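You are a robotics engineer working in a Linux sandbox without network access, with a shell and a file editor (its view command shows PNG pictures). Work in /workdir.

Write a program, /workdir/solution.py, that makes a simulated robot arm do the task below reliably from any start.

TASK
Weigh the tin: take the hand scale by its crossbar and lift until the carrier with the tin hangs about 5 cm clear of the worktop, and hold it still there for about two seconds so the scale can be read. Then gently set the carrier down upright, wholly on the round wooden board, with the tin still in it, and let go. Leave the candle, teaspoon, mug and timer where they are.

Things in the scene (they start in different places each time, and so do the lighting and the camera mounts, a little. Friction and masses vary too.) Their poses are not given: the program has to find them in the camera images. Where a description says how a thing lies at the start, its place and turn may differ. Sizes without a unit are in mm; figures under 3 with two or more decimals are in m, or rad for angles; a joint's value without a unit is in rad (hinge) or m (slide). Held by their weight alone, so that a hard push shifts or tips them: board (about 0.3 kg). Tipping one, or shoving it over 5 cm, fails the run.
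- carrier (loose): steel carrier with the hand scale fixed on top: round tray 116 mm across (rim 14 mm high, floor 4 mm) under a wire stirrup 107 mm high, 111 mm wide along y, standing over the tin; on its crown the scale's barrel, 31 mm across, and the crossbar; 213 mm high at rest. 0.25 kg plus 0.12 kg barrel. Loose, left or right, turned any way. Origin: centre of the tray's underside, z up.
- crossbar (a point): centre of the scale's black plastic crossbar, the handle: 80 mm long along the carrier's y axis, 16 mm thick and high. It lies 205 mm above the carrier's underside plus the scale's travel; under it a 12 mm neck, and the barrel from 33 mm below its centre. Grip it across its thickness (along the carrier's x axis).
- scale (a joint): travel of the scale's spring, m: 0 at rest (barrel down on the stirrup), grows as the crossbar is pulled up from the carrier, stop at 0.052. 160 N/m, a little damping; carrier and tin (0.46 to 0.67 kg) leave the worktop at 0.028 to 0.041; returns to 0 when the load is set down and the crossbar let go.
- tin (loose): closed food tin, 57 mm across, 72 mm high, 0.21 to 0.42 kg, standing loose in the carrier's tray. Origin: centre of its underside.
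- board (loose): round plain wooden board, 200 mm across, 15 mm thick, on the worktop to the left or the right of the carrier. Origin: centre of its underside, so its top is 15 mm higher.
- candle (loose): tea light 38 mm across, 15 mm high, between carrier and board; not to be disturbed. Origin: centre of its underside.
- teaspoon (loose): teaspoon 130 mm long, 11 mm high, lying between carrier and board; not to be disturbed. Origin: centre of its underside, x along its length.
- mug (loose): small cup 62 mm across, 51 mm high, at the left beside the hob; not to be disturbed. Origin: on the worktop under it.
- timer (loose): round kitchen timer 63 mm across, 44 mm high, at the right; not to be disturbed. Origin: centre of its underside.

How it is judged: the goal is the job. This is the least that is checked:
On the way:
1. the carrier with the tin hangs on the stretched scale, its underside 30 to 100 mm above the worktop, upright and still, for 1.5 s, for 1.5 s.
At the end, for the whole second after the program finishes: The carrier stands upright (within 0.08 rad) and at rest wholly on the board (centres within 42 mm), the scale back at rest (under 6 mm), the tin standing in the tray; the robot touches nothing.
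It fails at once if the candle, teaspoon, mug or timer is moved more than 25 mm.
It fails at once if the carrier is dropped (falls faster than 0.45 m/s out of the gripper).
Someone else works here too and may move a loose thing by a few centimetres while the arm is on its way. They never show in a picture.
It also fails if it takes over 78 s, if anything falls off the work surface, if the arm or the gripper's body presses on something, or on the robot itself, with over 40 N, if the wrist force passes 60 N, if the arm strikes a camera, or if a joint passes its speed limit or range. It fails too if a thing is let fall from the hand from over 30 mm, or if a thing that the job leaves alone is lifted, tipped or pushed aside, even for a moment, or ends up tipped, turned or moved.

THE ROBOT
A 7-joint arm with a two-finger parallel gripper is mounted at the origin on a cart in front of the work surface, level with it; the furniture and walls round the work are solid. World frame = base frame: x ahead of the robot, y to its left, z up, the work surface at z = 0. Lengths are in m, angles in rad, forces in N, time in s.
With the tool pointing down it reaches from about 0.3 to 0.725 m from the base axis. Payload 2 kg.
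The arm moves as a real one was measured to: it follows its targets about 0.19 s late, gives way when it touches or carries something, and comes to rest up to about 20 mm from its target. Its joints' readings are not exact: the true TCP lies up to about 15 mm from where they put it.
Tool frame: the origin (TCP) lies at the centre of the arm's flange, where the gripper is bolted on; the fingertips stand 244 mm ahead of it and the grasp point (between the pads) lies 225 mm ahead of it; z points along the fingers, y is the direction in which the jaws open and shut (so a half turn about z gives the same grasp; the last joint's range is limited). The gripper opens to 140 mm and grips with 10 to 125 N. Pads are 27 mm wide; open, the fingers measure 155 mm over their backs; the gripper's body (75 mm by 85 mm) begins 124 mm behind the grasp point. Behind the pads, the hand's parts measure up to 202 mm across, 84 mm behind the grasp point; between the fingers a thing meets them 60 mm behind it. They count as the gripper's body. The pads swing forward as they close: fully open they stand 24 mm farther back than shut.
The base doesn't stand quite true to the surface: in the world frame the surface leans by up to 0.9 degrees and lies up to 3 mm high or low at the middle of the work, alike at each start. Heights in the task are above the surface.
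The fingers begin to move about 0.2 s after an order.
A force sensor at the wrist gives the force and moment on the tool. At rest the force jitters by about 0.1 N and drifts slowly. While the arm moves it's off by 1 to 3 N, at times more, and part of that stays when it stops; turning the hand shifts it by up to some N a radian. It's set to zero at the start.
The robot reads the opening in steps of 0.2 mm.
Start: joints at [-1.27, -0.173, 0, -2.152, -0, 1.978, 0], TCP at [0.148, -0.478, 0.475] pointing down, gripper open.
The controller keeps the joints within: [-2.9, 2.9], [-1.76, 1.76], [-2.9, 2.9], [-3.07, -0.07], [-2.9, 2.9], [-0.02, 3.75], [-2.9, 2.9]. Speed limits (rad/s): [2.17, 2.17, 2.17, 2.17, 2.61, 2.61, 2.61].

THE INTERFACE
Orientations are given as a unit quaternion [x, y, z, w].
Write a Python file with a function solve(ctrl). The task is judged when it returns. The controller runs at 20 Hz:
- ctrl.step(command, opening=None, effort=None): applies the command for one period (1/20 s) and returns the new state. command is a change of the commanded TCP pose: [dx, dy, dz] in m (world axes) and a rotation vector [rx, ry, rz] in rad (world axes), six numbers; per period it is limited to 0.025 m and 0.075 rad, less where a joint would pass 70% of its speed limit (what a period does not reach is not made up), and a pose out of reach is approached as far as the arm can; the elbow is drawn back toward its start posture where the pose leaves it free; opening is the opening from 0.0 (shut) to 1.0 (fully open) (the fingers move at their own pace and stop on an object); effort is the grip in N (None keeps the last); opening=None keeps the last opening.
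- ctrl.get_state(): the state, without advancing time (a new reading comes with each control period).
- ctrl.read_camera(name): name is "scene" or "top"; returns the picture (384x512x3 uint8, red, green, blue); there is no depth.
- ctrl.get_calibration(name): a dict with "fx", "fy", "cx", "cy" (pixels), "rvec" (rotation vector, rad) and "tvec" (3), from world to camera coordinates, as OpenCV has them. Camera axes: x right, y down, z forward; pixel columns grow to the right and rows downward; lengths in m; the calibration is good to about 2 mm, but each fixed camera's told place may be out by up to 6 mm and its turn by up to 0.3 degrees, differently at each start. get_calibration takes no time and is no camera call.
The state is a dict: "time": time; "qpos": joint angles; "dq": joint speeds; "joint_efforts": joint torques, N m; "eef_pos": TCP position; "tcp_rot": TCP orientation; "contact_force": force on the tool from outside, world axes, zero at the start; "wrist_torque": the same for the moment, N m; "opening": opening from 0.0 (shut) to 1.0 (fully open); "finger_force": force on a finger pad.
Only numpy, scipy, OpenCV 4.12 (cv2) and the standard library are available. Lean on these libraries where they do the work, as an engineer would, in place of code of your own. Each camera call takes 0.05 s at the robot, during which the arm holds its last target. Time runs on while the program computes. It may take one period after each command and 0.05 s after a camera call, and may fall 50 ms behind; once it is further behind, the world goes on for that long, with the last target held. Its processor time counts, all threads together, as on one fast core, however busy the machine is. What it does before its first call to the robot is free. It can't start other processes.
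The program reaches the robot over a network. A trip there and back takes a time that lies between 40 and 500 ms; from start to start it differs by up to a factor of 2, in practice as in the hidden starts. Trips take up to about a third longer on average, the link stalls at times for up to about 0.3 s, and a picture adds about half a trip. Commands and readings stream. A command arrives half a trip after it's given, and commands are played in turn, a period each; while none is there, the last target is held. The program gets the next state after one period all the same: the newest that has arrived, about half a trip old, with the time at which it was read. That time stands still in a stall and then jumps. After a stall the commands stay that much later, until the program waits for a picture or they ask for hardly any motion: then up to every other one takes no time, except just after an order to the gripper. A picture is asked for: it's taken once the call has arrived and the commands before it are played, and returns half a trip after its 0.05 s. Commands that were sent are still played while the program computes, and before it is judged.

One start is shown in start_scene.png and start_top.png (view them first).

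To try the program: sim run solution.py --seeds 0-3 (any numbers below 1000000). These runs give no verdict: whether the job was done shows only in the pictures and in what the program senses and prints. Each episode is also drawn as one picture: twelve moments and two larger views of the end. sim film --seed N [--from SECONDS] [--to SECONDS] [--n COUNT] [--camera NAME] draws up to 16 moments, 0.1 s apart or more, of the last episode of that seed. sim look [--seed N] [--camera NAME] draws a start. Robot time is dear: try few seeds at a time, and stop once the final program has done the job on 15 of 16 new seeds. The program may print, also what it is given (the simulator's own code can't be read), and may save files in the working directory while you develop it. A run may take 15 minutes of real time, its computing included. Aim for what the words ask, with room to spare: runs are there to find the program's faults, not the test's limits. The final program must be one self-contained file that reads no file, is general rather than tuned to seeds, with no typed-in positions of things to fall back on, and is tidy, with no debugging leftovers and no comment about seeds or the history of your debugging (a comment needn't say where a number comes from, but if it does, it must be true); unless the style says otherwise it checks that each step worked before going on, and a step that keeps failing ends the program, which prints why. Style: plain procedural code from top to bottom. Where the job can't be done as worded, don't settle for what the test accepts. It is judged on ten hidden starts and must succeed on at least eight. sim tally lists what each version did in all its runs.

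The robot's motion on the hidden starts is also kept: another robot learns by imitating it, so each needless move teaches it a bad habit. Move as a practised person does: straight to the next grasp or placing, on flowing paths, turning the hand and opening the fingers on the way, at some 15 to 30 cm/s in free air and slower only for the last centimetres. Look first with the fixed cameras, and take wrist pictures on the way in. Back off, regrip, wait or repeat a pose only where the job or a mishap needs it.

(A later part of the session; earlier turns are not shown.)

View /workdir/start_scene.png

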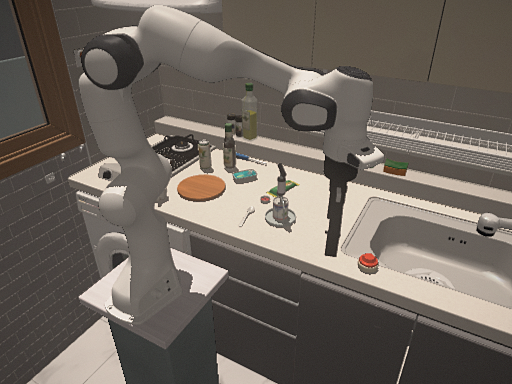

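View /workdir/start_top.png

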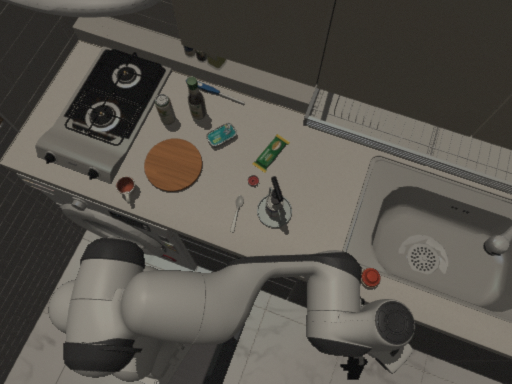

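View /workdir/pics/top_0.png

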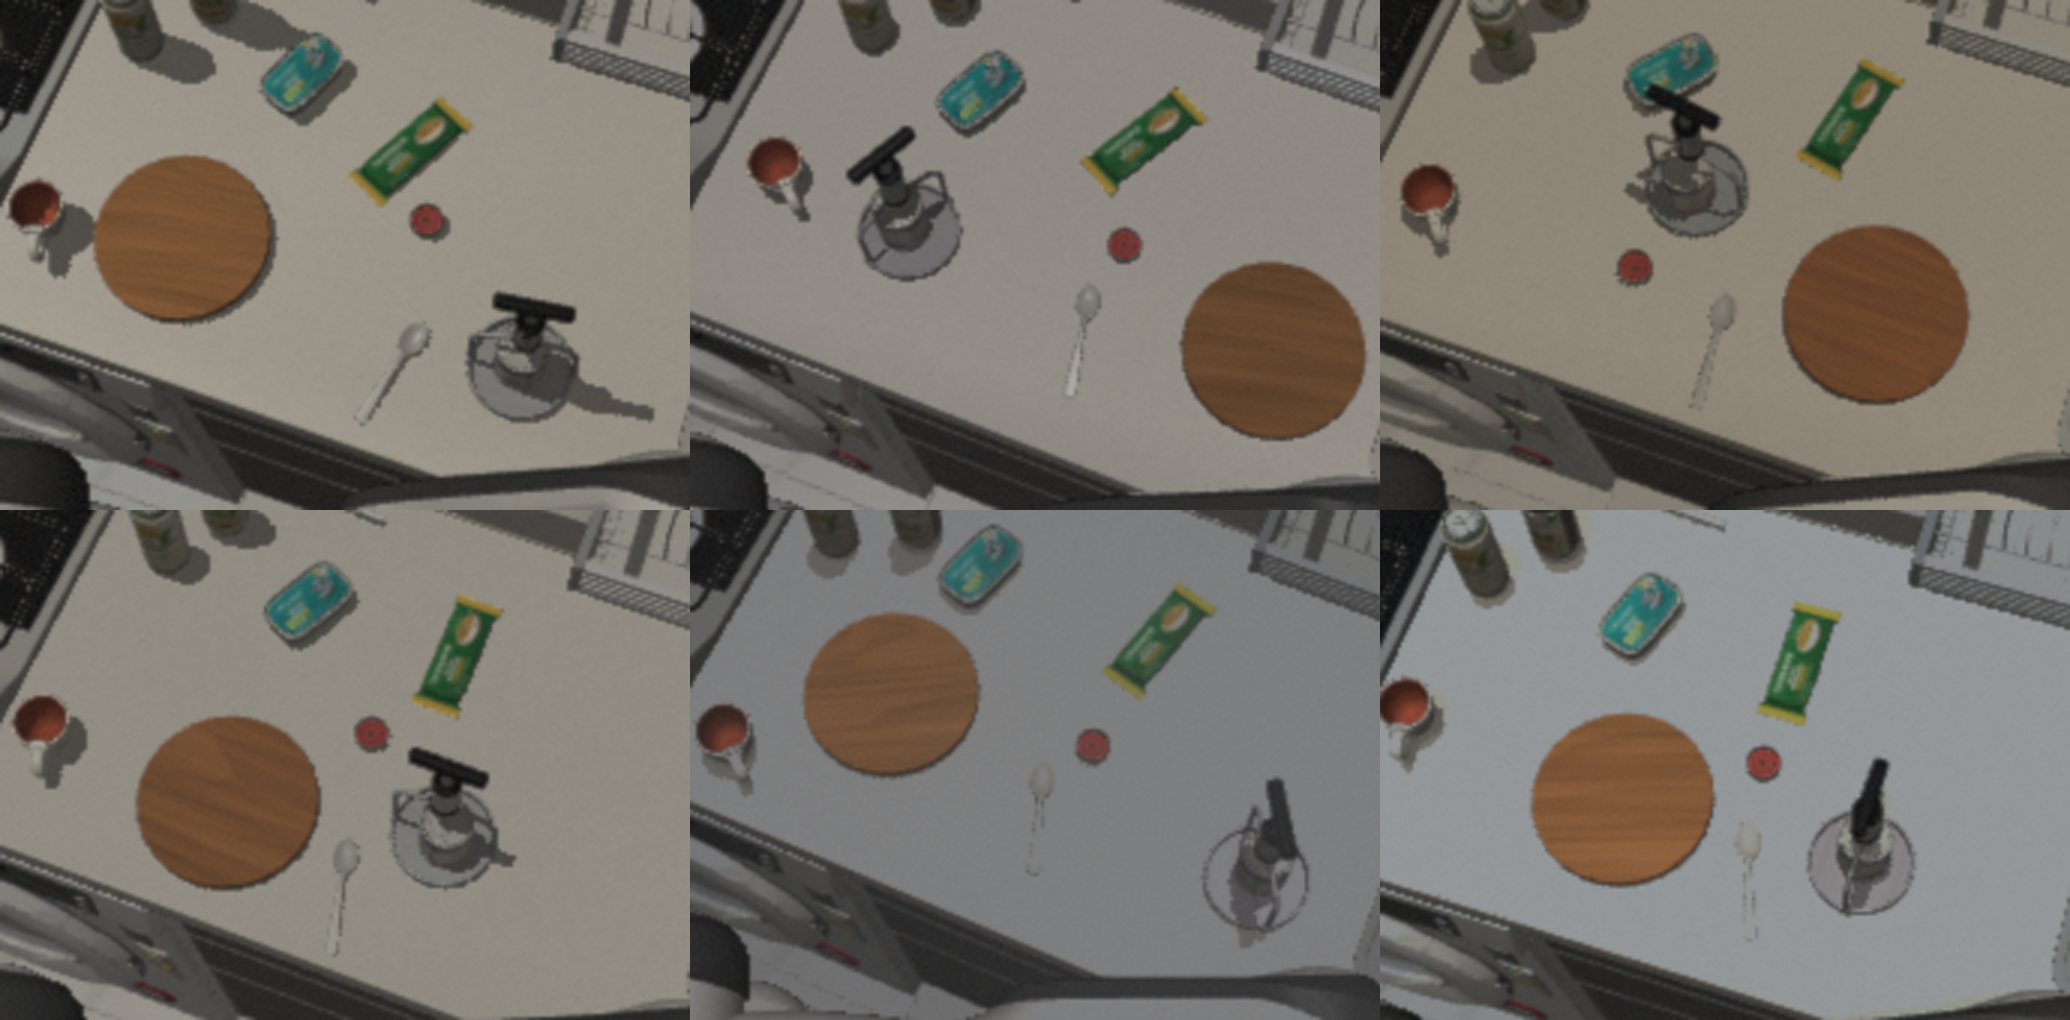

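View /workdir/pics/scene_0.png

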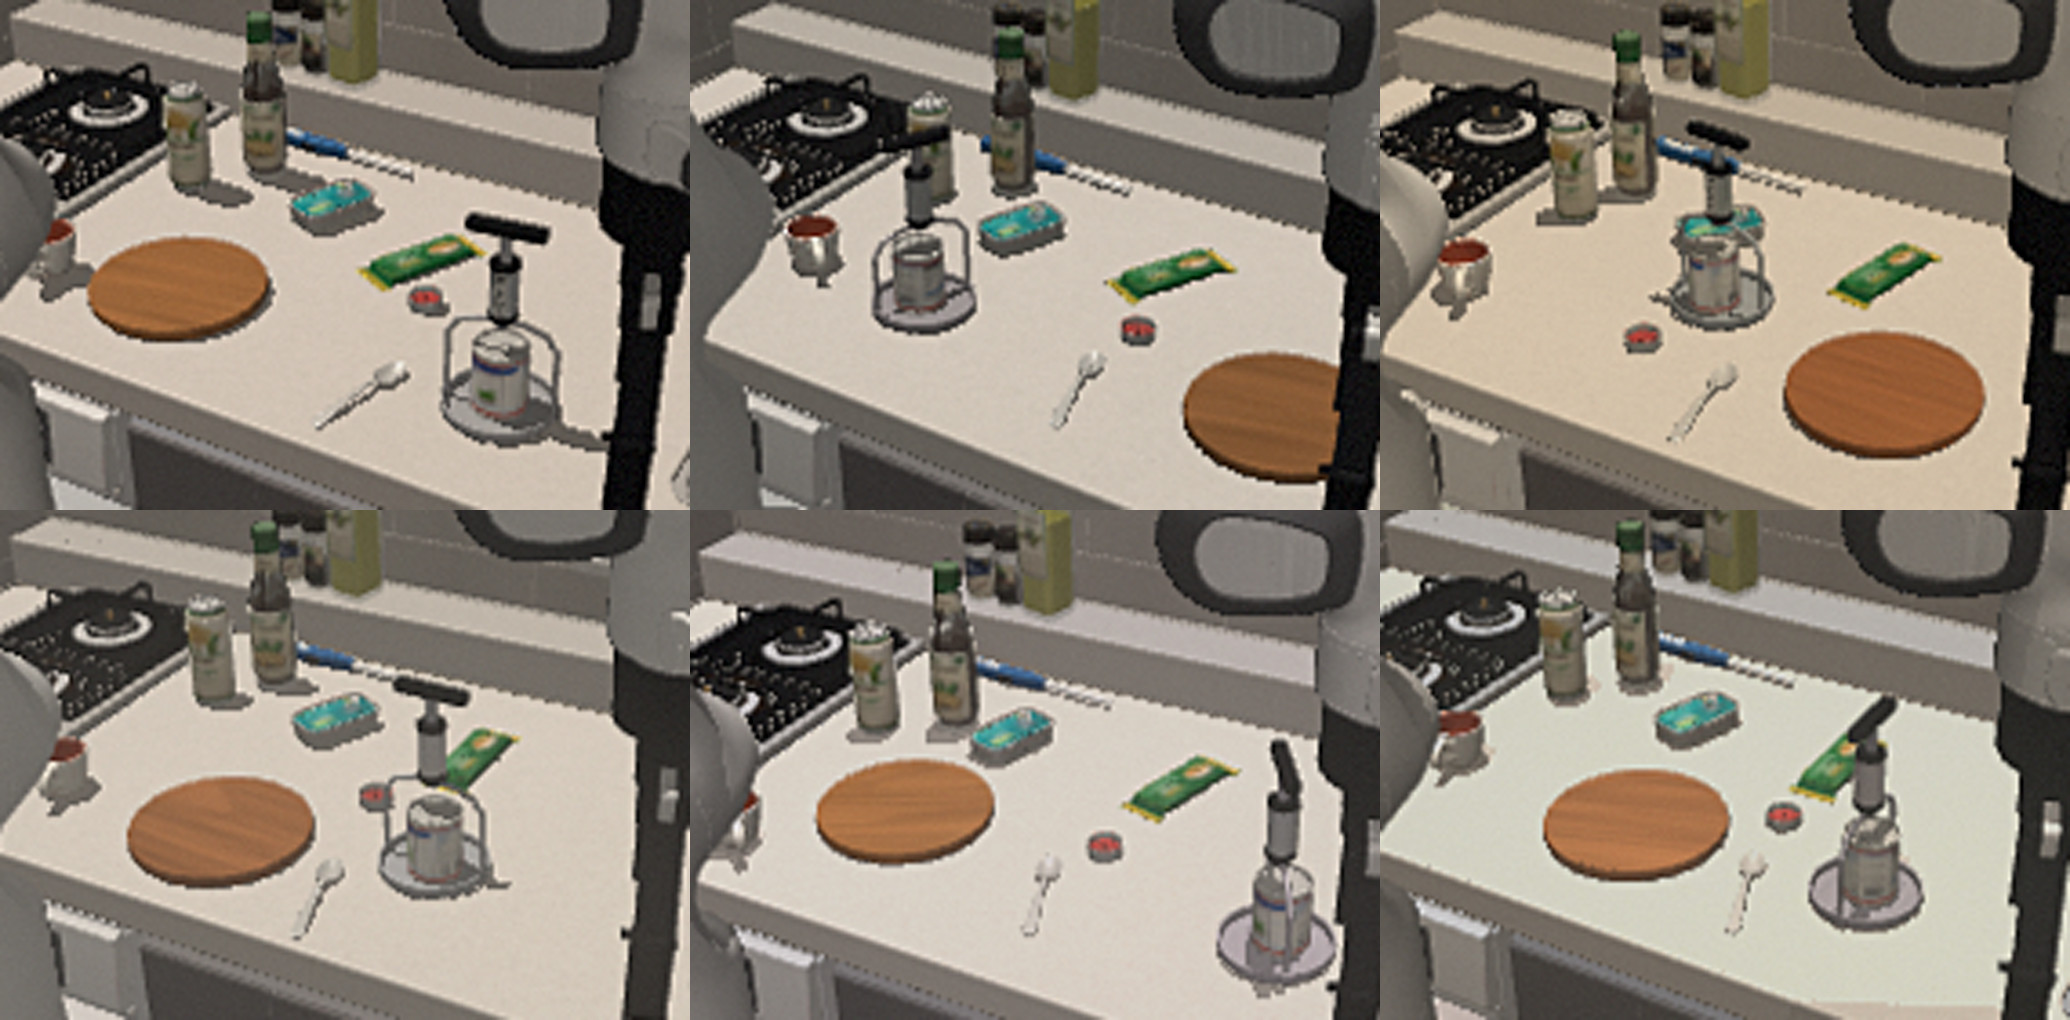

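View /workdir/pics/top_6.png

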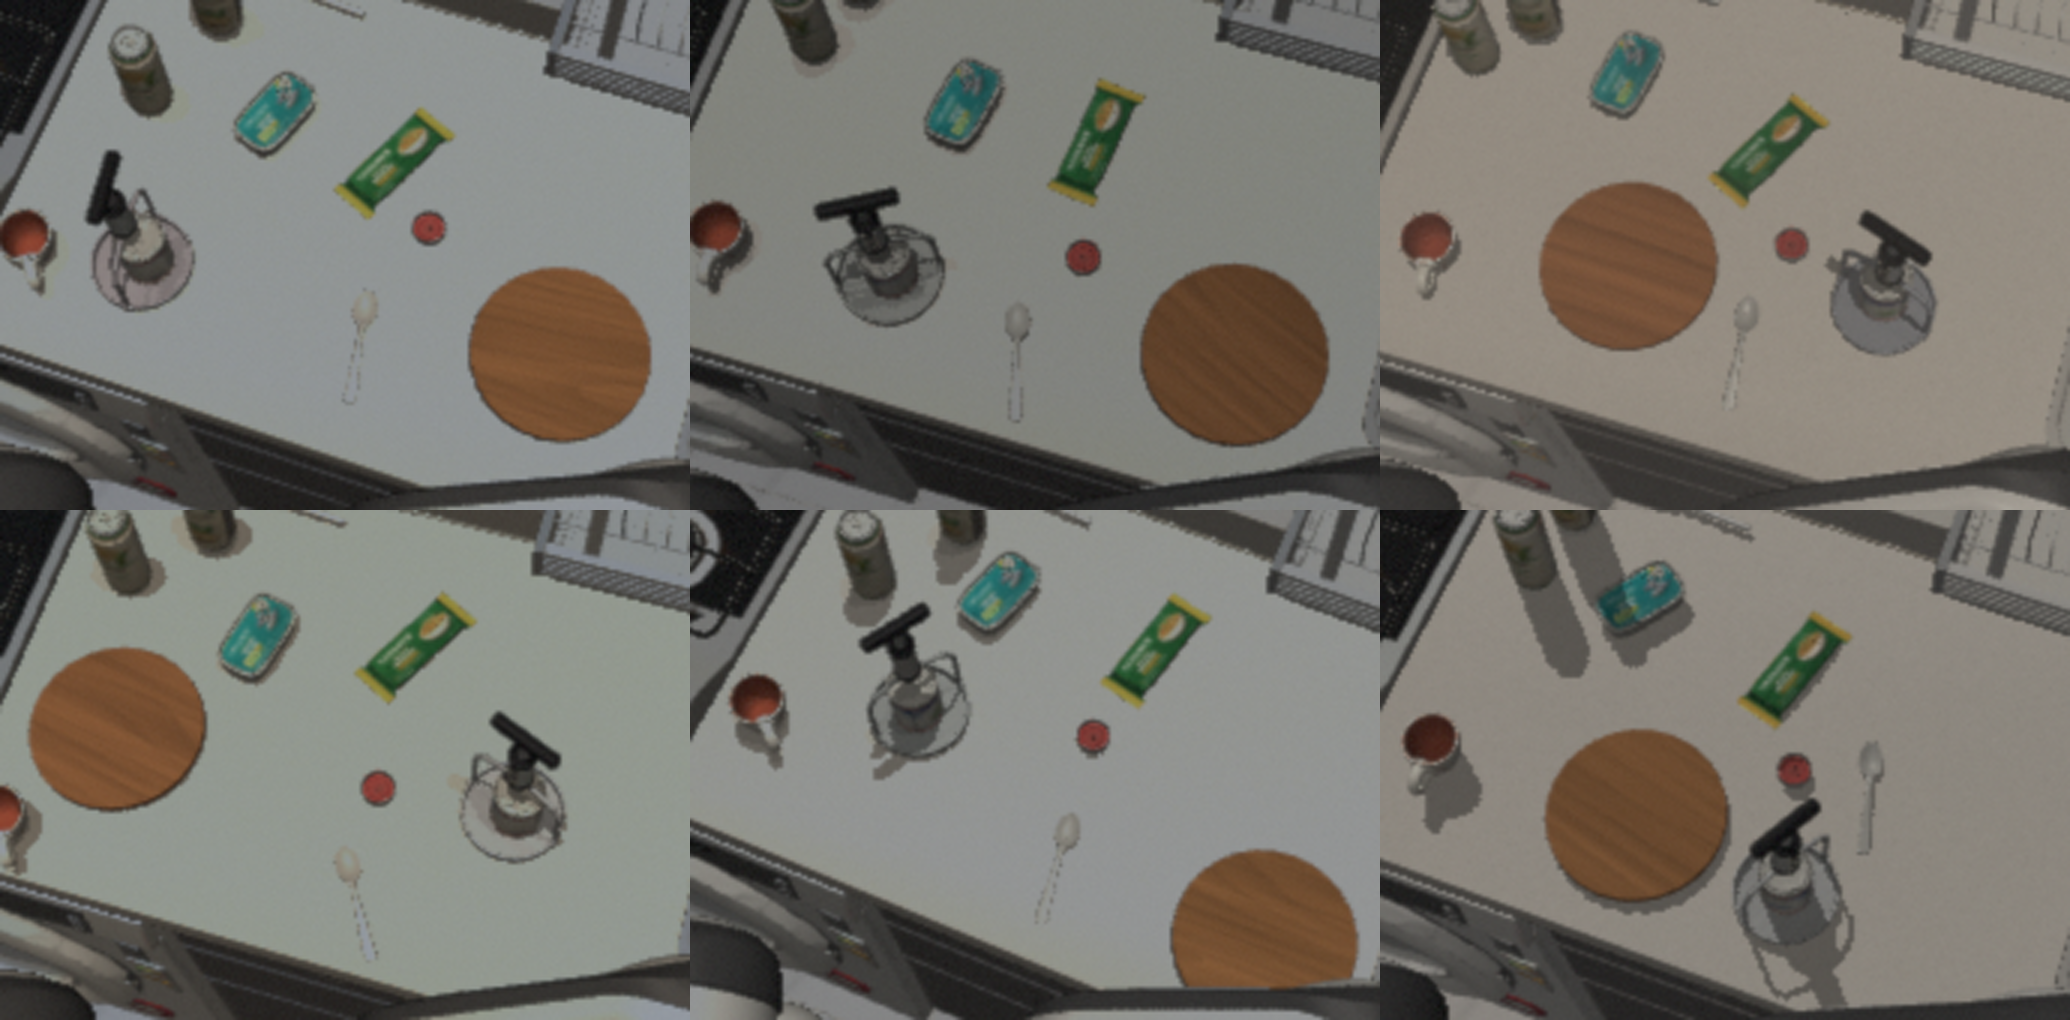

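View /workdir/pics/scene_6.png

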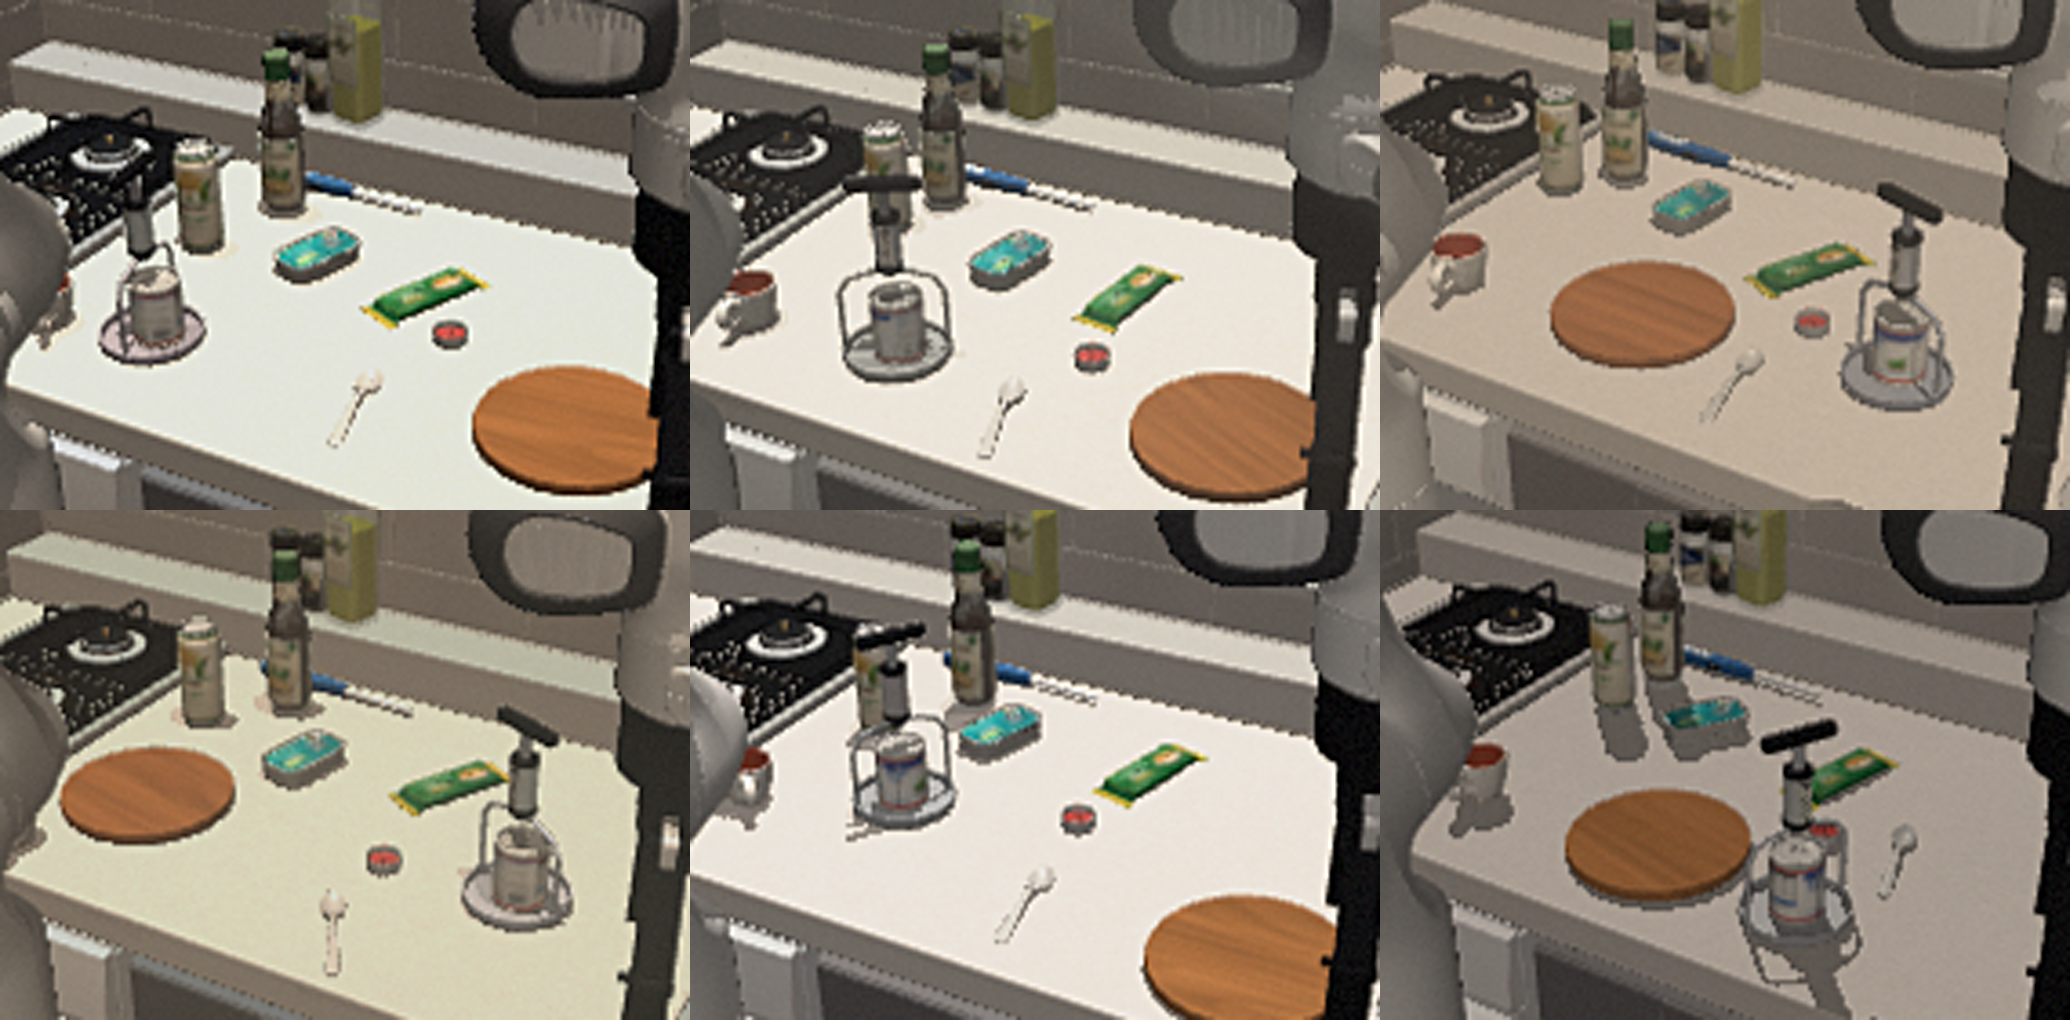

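```bash
cd /workdir; cat > det0.py <<'E'
import pickle,glob,cv2,numpy as np,time
def proj(c,P):
    R=cv2.Rodrigues(c['rvec'])[0];p=np.asarray(P)@R.T+c['tvec']
    return p[...,:2]/p[...,2:]*[c['fx'],c['fy']]+[c['cx'],c['cy']]
def rect(im,c,z,x0,x1,y0,y1,s):
    X,Y=np.meshgrid(np.arange(x0,x1,s),np.arange(y0,y1,s),indexing='ij')
    uv=proj(c,np.dstack([X,Y,0*X+z])).astype(np.float32)
    return cv2.remap(im,uv[...,0],uv[...,1],cv2.INTER_LINEAR),X,Y
def bar(im,c):
    s=.002
    r,X,Y=rect(im,c,.207,.25,.75,-.42,.42,s)
    g=np.log(r.max(2).astype(np.float32)+15)
    best=(-9,)
    i,j=np.mgrid[-28:29,-28:29]*s
    for a in np.arange(0,np.pi,np.pi/36):
        u=abs(i*np.cos(a)+j*np.sin(a));v=-i*np.sin(a)+j*np.cos(a)
        ins=(u<.038)&(abs(v)<.007); out=(u<.052)&(abs(v)<.02)&~((u<.043)&(abs(v)<.011))
        k=(out/out.sum()-ins/ins.sum()).astype(np.float32)
        sc=cv2.filter2D(g,-1,k);m=np.unravel_index(sc.argmax(),sc.shape)
        if sc[m]>best[0]:best=(sc[m],X[m],Y[m],a)
    return best
def board(im,c):
    r,X,Y=rect(im,c,.015,.25,.85,-.5,.5,.002)
    h=cv2.cvtColor(r,cv2.COLOR_RGB2HSV)
    m=((h[...,0]>5)&(h[...,0]<22)&(h[...,1]>100)&(h[...,2]>40)).astype(np.uint8)
    d=cv2.distanceTransform(m,cv2.DIST_L2,5);k=np.unravel_index(d.argmax(),d.shape)
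    return X[k],Y[k],d[k]*.002
if __name__=='__main__':
  T=[]
  for f in sorted(glob.glob('data/g*.pk')):
    d=pickle.load(open(f,'rb'));t=time.time()
    b=bar(d['top'],d['cal_top']);print(np.round(b,3),np.round(board(d['top'],d['cal_top']),3),time.time()-t)
    row=[]
    for cam in('top','scene'):
        u,v=proj(d['cal_'+cam],[b[1],b[2],.11]).astype(int)
        row.append(cv2.resize(d[cam][v-36:v+36,u-25:u+25,::-1],None,fx=7,fy=7,interpolation=cv2.INTER_NEAREST))
    T.append(np.vstack(row))
  cv2.imwrite('pics/z.png',np.hstack(T[:6]))
E
python det0.py
```

View /workdir/pics/z.png

```text
[ 1.089  0.448 -0.242  1.658] [0.466 0.164 0.097] 0.13754987716674805
[1.022 0.474 0.128 2.705] [ 0.494 -0.3    0.095] 0.13722968101501465
[1.001 0.552 0.032 1.396] [ 0.476 -0.202  0.096] 0.13570404052734375
[ 1.089  0.484 -0.136  1.571] [0.436 0.096 0.095] 0.13628745079040527
[0.654 0.444 0.41  1.571] [0.502 0.156 0.095] 0.1404552459716797
[ 1.064  0.466 -0.206  0.   ] [0.458 0.062 0.095] 0.1450791358947754
[1.045 0.44  0.194 0.175] [ 0.482 -0.28   0.095] 0.14119434356689453
[1.048 0.436 0.102 2.094] [ 0.456 -0.28   0.096] 0.13660812377929688
[ 0.833  0.508 -0.224  1.222] [0.47  0.062 0.095] 0.1369931697845459
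[ 1.029  0.522 -0.224  1.134] [0.494 0.23  0.096] 0.1367018222808838
[1.076 0.524 0.152 2.618] [ 0.446 -0.302  0.075] 0.13770484924316406
[ 1.018  0.406 -0.13   2.618] [0.43  0.05  0.095] 0.14064335823059082
[1.078 0.496 0.022 0.611] [ 0.49  -0.286  0.095] 0.14037847518920898
[1.141 0.444 0.156 2.967] [ 0.438 -0.266  0.083] 0.14394521713256836
[0.713 0.55  0.086 1.484] [ 0.476 -0.23   0.095] 0.1387953758239746
[ 0.677  0.424 -0.308  0.873] [0.432 0.014 0.095] 0.1378333568572998
```

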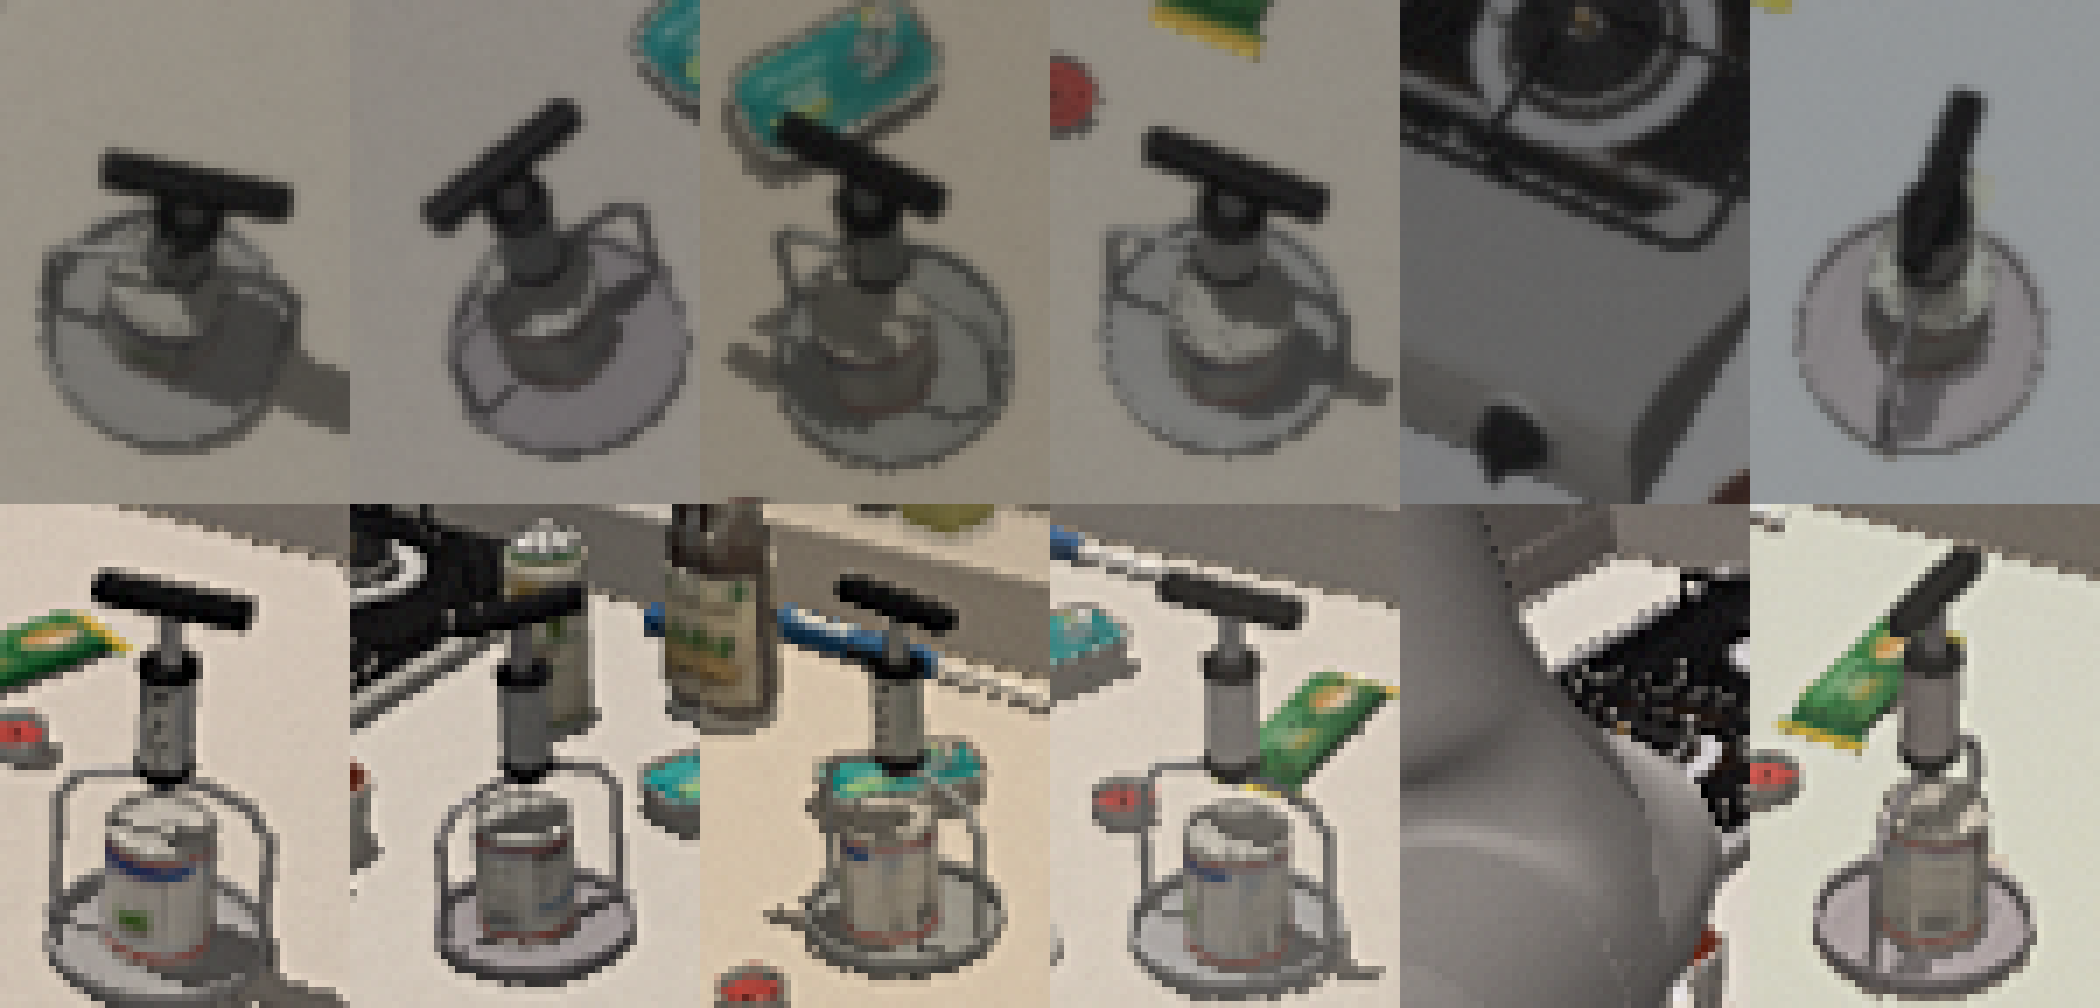

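```bash
cd /workdir; mkdir -p logs; python - <<'E'
s=open('det0.py').read().split("if __name__")[0].replace(".25,.75,-.42,.42",".3,.65,-.38,.28")
s+='''
import os
from scipy.spatial.transform import Rotation as Rot
def solve(ctrl):
    L=[];P=[]
    st=ctrl.get_state();cal={n:ctrl.get_calibration(n) for n in('top','scene')}
    cmd=[st['eef_pos'].copy(),Rot.from_quat(st['tcp_rot'])]
    def snap(tag):
        d={'tag':tag}
        for n in('top','scene'):d[n]=ctrl.read_camera(n)
        d['st']=ctrl.get_state();P.append(d);print(tag,d['st']['time'],np.round(d['st']['eef_pos']-cmd[0],4),np.round((Rot.from_quat(d['st']['tcp_rot'])*cmd[1].inv()).as_rotvec(),4),np.round(d['st']['contact_force'],2),np.round(d['st']['wrist_torque'],2),d['st']['opening']*140);return d
    def move(p,R,T,op=None,ef=None):
        p0,R0=cmd[0].copy(),cmd[1];w=(R*R0.inv()).as_rotvec();n=int(T*20)
        for i in range(1,n+1):
            t=i/n;s=t**3*(10-15*t+6*t*t)
            pp=p0+s*(p-p0);RR=Rot.from_rotvec(s*w)*R0
            st=ctrl.step(np.r_[pp-cmd[0],(RR*cmd[1].inv()).as_rotvec()],op,ef);cmd[:]=pp,RR;L.append((st,pp,RR.as_quat()))
    d=snap('start')
    _,x,y,a=bar(d['top'],cal['top']);bx,by,_=board(d['top'],cal['top']);print(x,y,a,bx,by)
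    q1=np.arctan2(y,x);a=q1+(a-q1+np.pi/2)%np.pi-np.pi/2
    R=Rot.from_euler('xz',[np.pi,a])
    H=np.array([x,y,.5]);move(H,R,4,.55);move(H,R,1.5);snap('hover')
    e=H-ctrl.get_state()['eef_pos'];G=np.array([x,y,.435])+e*[1,1,0]
    move(G,R,1.2);move(G,R,1);snap('down')
    move(G,R,2,0,40);snap('shut')
    U=G+[0,0,.09];move(U,R,3);move(U,R,3);snap('up')
    B=U+[bx-x,by-y,0];move(B,R,3);move(B,R,2);snap('over')
    D=B-[0,0,.075];move(D,R,4);move(D,R,1);snap('set')
    move(D,R,1.2,.5);move(B,R,1.5);move(B,R,.5);snap('end')
    pickle.dump(dict(L=L,P=P,cal=cal,bar=(x,y,a)),open('/workdir/logs/e_%d_%d.pk'%(x*1000,y*1000),'wb'))
'''
open('exp1.py','w').write(s)
E
sim run exp1.py --seeds 1-2; ls logs pics
```

```text
seed 1: ran (35.58 s, 0.12 s of it while the program computed)
  peaks (forces smoothed over 0.04 s; joint_speed as a share of its limit): {'wrist_N': 11.15, 'joint_speed': 0.25}
  printed:
    start 0.5583 [-0. -0.  0.] [-0. -0. -0.] [-0.06  0.1   0.18] [0. 0. 0.] 139.992
    0.5520000000000003 0.03200000000000036 1.3962634015954636 0.4760000000000002 -0.20199999999999974
    hover 6.8333 [-0.0044  0.0012 -0.005 ] [ 0.0201 -0.0111 -0.0204] [-1.4   3.19  0.37] [-0.15 -0.09  0.04] 77.06400000000001
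    down 9.7 [ 0.0003  0.001  -0.0011] [ 0.0187  0.0198 -0.0196] [-1.48  3.2   0.4 ] [-0.14 -0.16  0.05] 77.06400000000001
    shut 12.375 [ 0.0016  0.0008 -0.0011] [ 0.0167  0.0068 -0.0193] [0.65 3.26 1.7 ] [-0.01 -0.5   0.02] 14.591999999999999
    up 19.0083 [ 0.003   0.0013 -0.0288] [ 0.0154  0.0251 -0.0167] [-1.67  2.94 -9.82] [-0.16 -0.18  0.04] 14.591999999999999
    over 24.6833 [ 0.0078 -0.001  -0.019 ] [ 0.0168  0.0226 -0.0184] [-1.15  3.54 -7.36] [-0.18 -0.27  0.04] 14.591999999999999
    set 30.3333 [-0.0011  0.0038 -0.0001] [ 0.0125  0.0265 -0.0161] [-2.57  4.37  0.51] [0.32 0.19 0.04] 14.591999999999999
    end 34.2 [ 0.0022  0.0011 -0.0085] [ 0.0003 -0.0038 -0.0167] [-1.5   3.14 -0.08] [-0.13 -0.1   0.05] 69.996
seed 2: ran (35.42 s, 0.13 s of it while the program computed)
  peaks (forces smoothed over 0.04 s; joint_speed as a share of its limit): {'wrist_N': 6.15, 'joint_speed': 0.19}
  printed:
    start 0.4583 [-0. -0.  0.] [ 0.     -0.     -0.0001] [ 0.03  0.02 -0.05] [-0.01  0.   -0.  ] 139.992
    0.4480000000000001 -0.24199999999999988 1.658062789394613 0.4660000000000002 0.1640000000000006
    hover 6.7 [-0.0043  0.0015 -0.0047] [ 0.0021 -0.0215  0.0184] [ 0.06 -0.44  0.19] [0.02 0.   0.  ] 77.06400000000001
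    down 9.525 [-0.0005 -0.001   0.0001] [0.0196 0.0047 0.0172] [-0.15 -0.45  0.09] [-0.02 -0.05  0.01] 77.06400000000001
    shut 12.175 [-0.0007 -0.0015 -0.0005] [0.0182 0.0036 0.0168] [-0.03 -0.64 -1.19] [-0.17 -0.2   0.  ] 14.363999999999999
    up 18.8083 [ 0.0028 -0.0025 -0.0206] [0.0168 0.0007 0.0197] [-0.14 -0.15 -5.85] [-0.06 -0.06 -0.01] 14.363999999999999
    over 24.5583 [-0.0042 -0.0023 -0.0158] [0.006  0.0201 0.019 ] [-0.04 -0.49 -5.51] [ 0.08 -0.21  0.01] 14.363999999999999
    set 30.25 [-0.0015 -0.0014 -0.0007] [0.0047 0.0285 0.0171] [-0.96 -0.7  -0.2 ] [0.   0.19 0.02] 14.363999999999999
    end 34.025 [ 0.0021 -0.     -0.0082] [ 0.0133 -0.0015  0.0192] [-0.15 -0.43 -0.12] [ 0.02 -0.07  0.  ] 69.996
seed 1 drawn, picture: /workdir/pics/film_18_1.png
seed 2 drawn, picture: /workdir/pics/film_18_2.png
2 run
logs:
e_448_-241.pk
e_552_32.pk

pics:
film_18_1.png
film_18_2.png
look_1.png
look_2.png
scene_0.png
scene_12.png
scene_6.png
top_0.png
top_12.png
top_6.png
z.png
```

View /workdir/pics/film_18_1.png

```bash
cd /workdir; cat > v2.py <<'E'
import pickle,glob,cv2,numpy as np,sys
from det0 import proj
from scipy.spatial.transform import Rotation as Rot
for k,f in enumerate(sorted(glob.glob('logs/e_*'))):
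    D=pickle.load(open(f,'rb'));T=[]
    for d in D['P'][1:6]:
        row=[];st=d['st'];R=Rot.from_quat(st['tcp_rot'])
        for cam in('top','scene'):
            c=D['cal'][cam]
            u,v=proj(c,st['eef_pos']-[0,0,.23]).astype(int)
            t=cv2.resize(d[cam][v-65:v+65,u-50:u+50,::-1],None,fx=4,fy=4,interpolation=cv2.INTER_CUBIC)
            t=(255*(t/255.)**.7).astype(np.uint8)
            o=st['opening']*.07
            for p in([0,o,.24],[0,-o,.24],[0,0,0]):
                q=(proj(c,st['eef_pos']+R.apply(p))-[u-50,v-65]+.5)*4
                cv2.circle(t,tuple(q.astype(int)),2,(0,0,255),-1)
            row.append(t)
        T.append(np.vstack(row))
    cv2.imwrite(f'pics/e{k}.png',np.hstack(T))
E
python v2.py; python -c "import matplotlib; print(matplotlib.__version__)"
```

View /workdir/pics/e0.png

View /workdir/pics/e1.png

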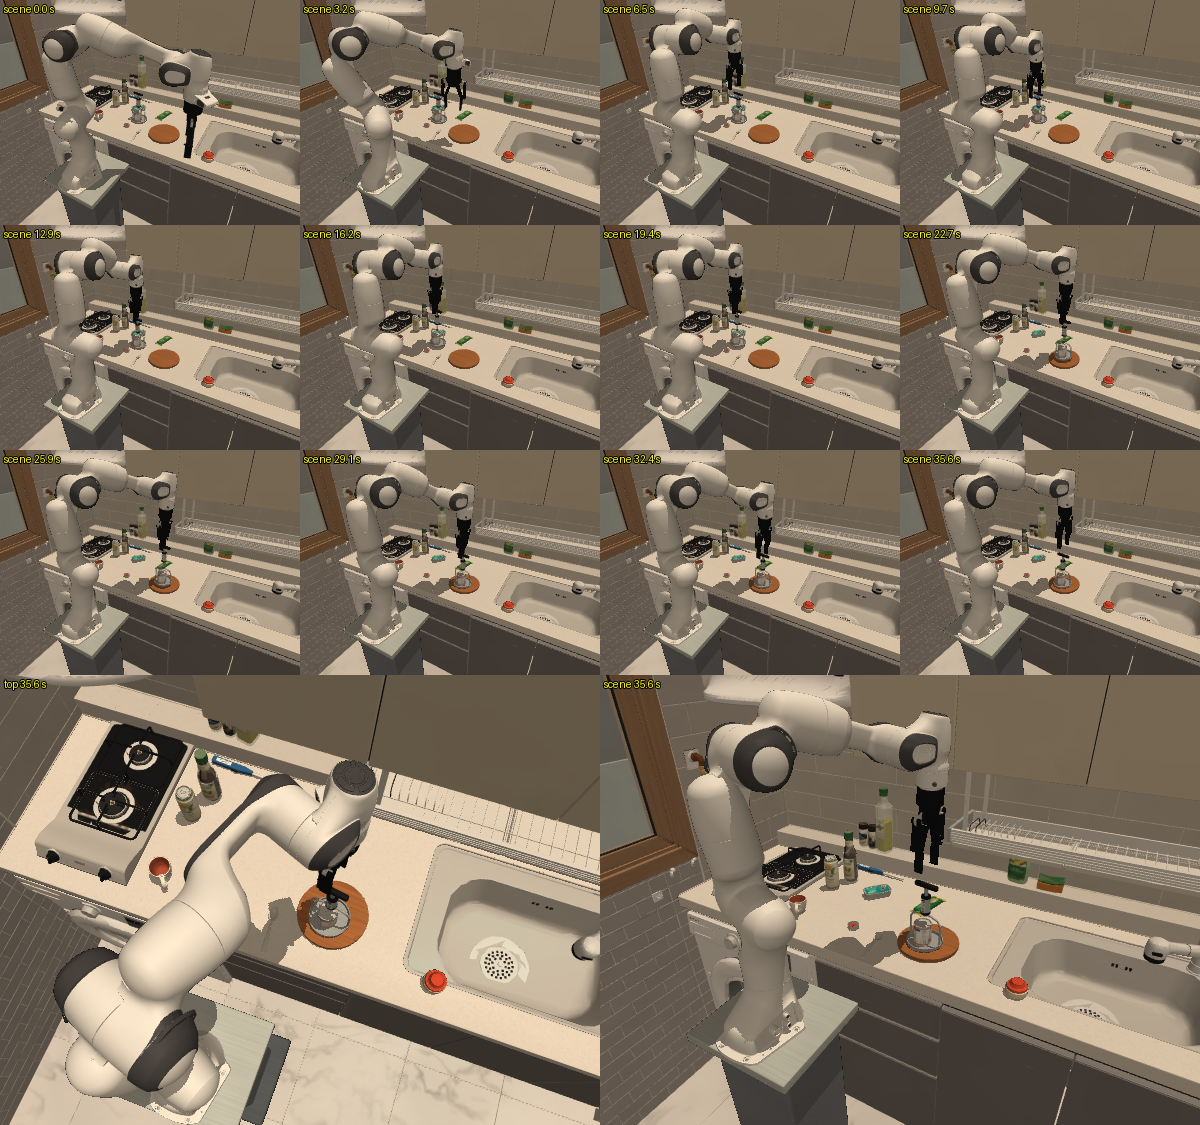

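```text
Traceback (most recent call last):
  File "<string>", line 1, in <module>
    import matplotlib; print(matplotlib.__version__)
    ^^^^^^^^^^^^^^^^^
ModuleNotFoundError: No module named 'matplotlib'
```

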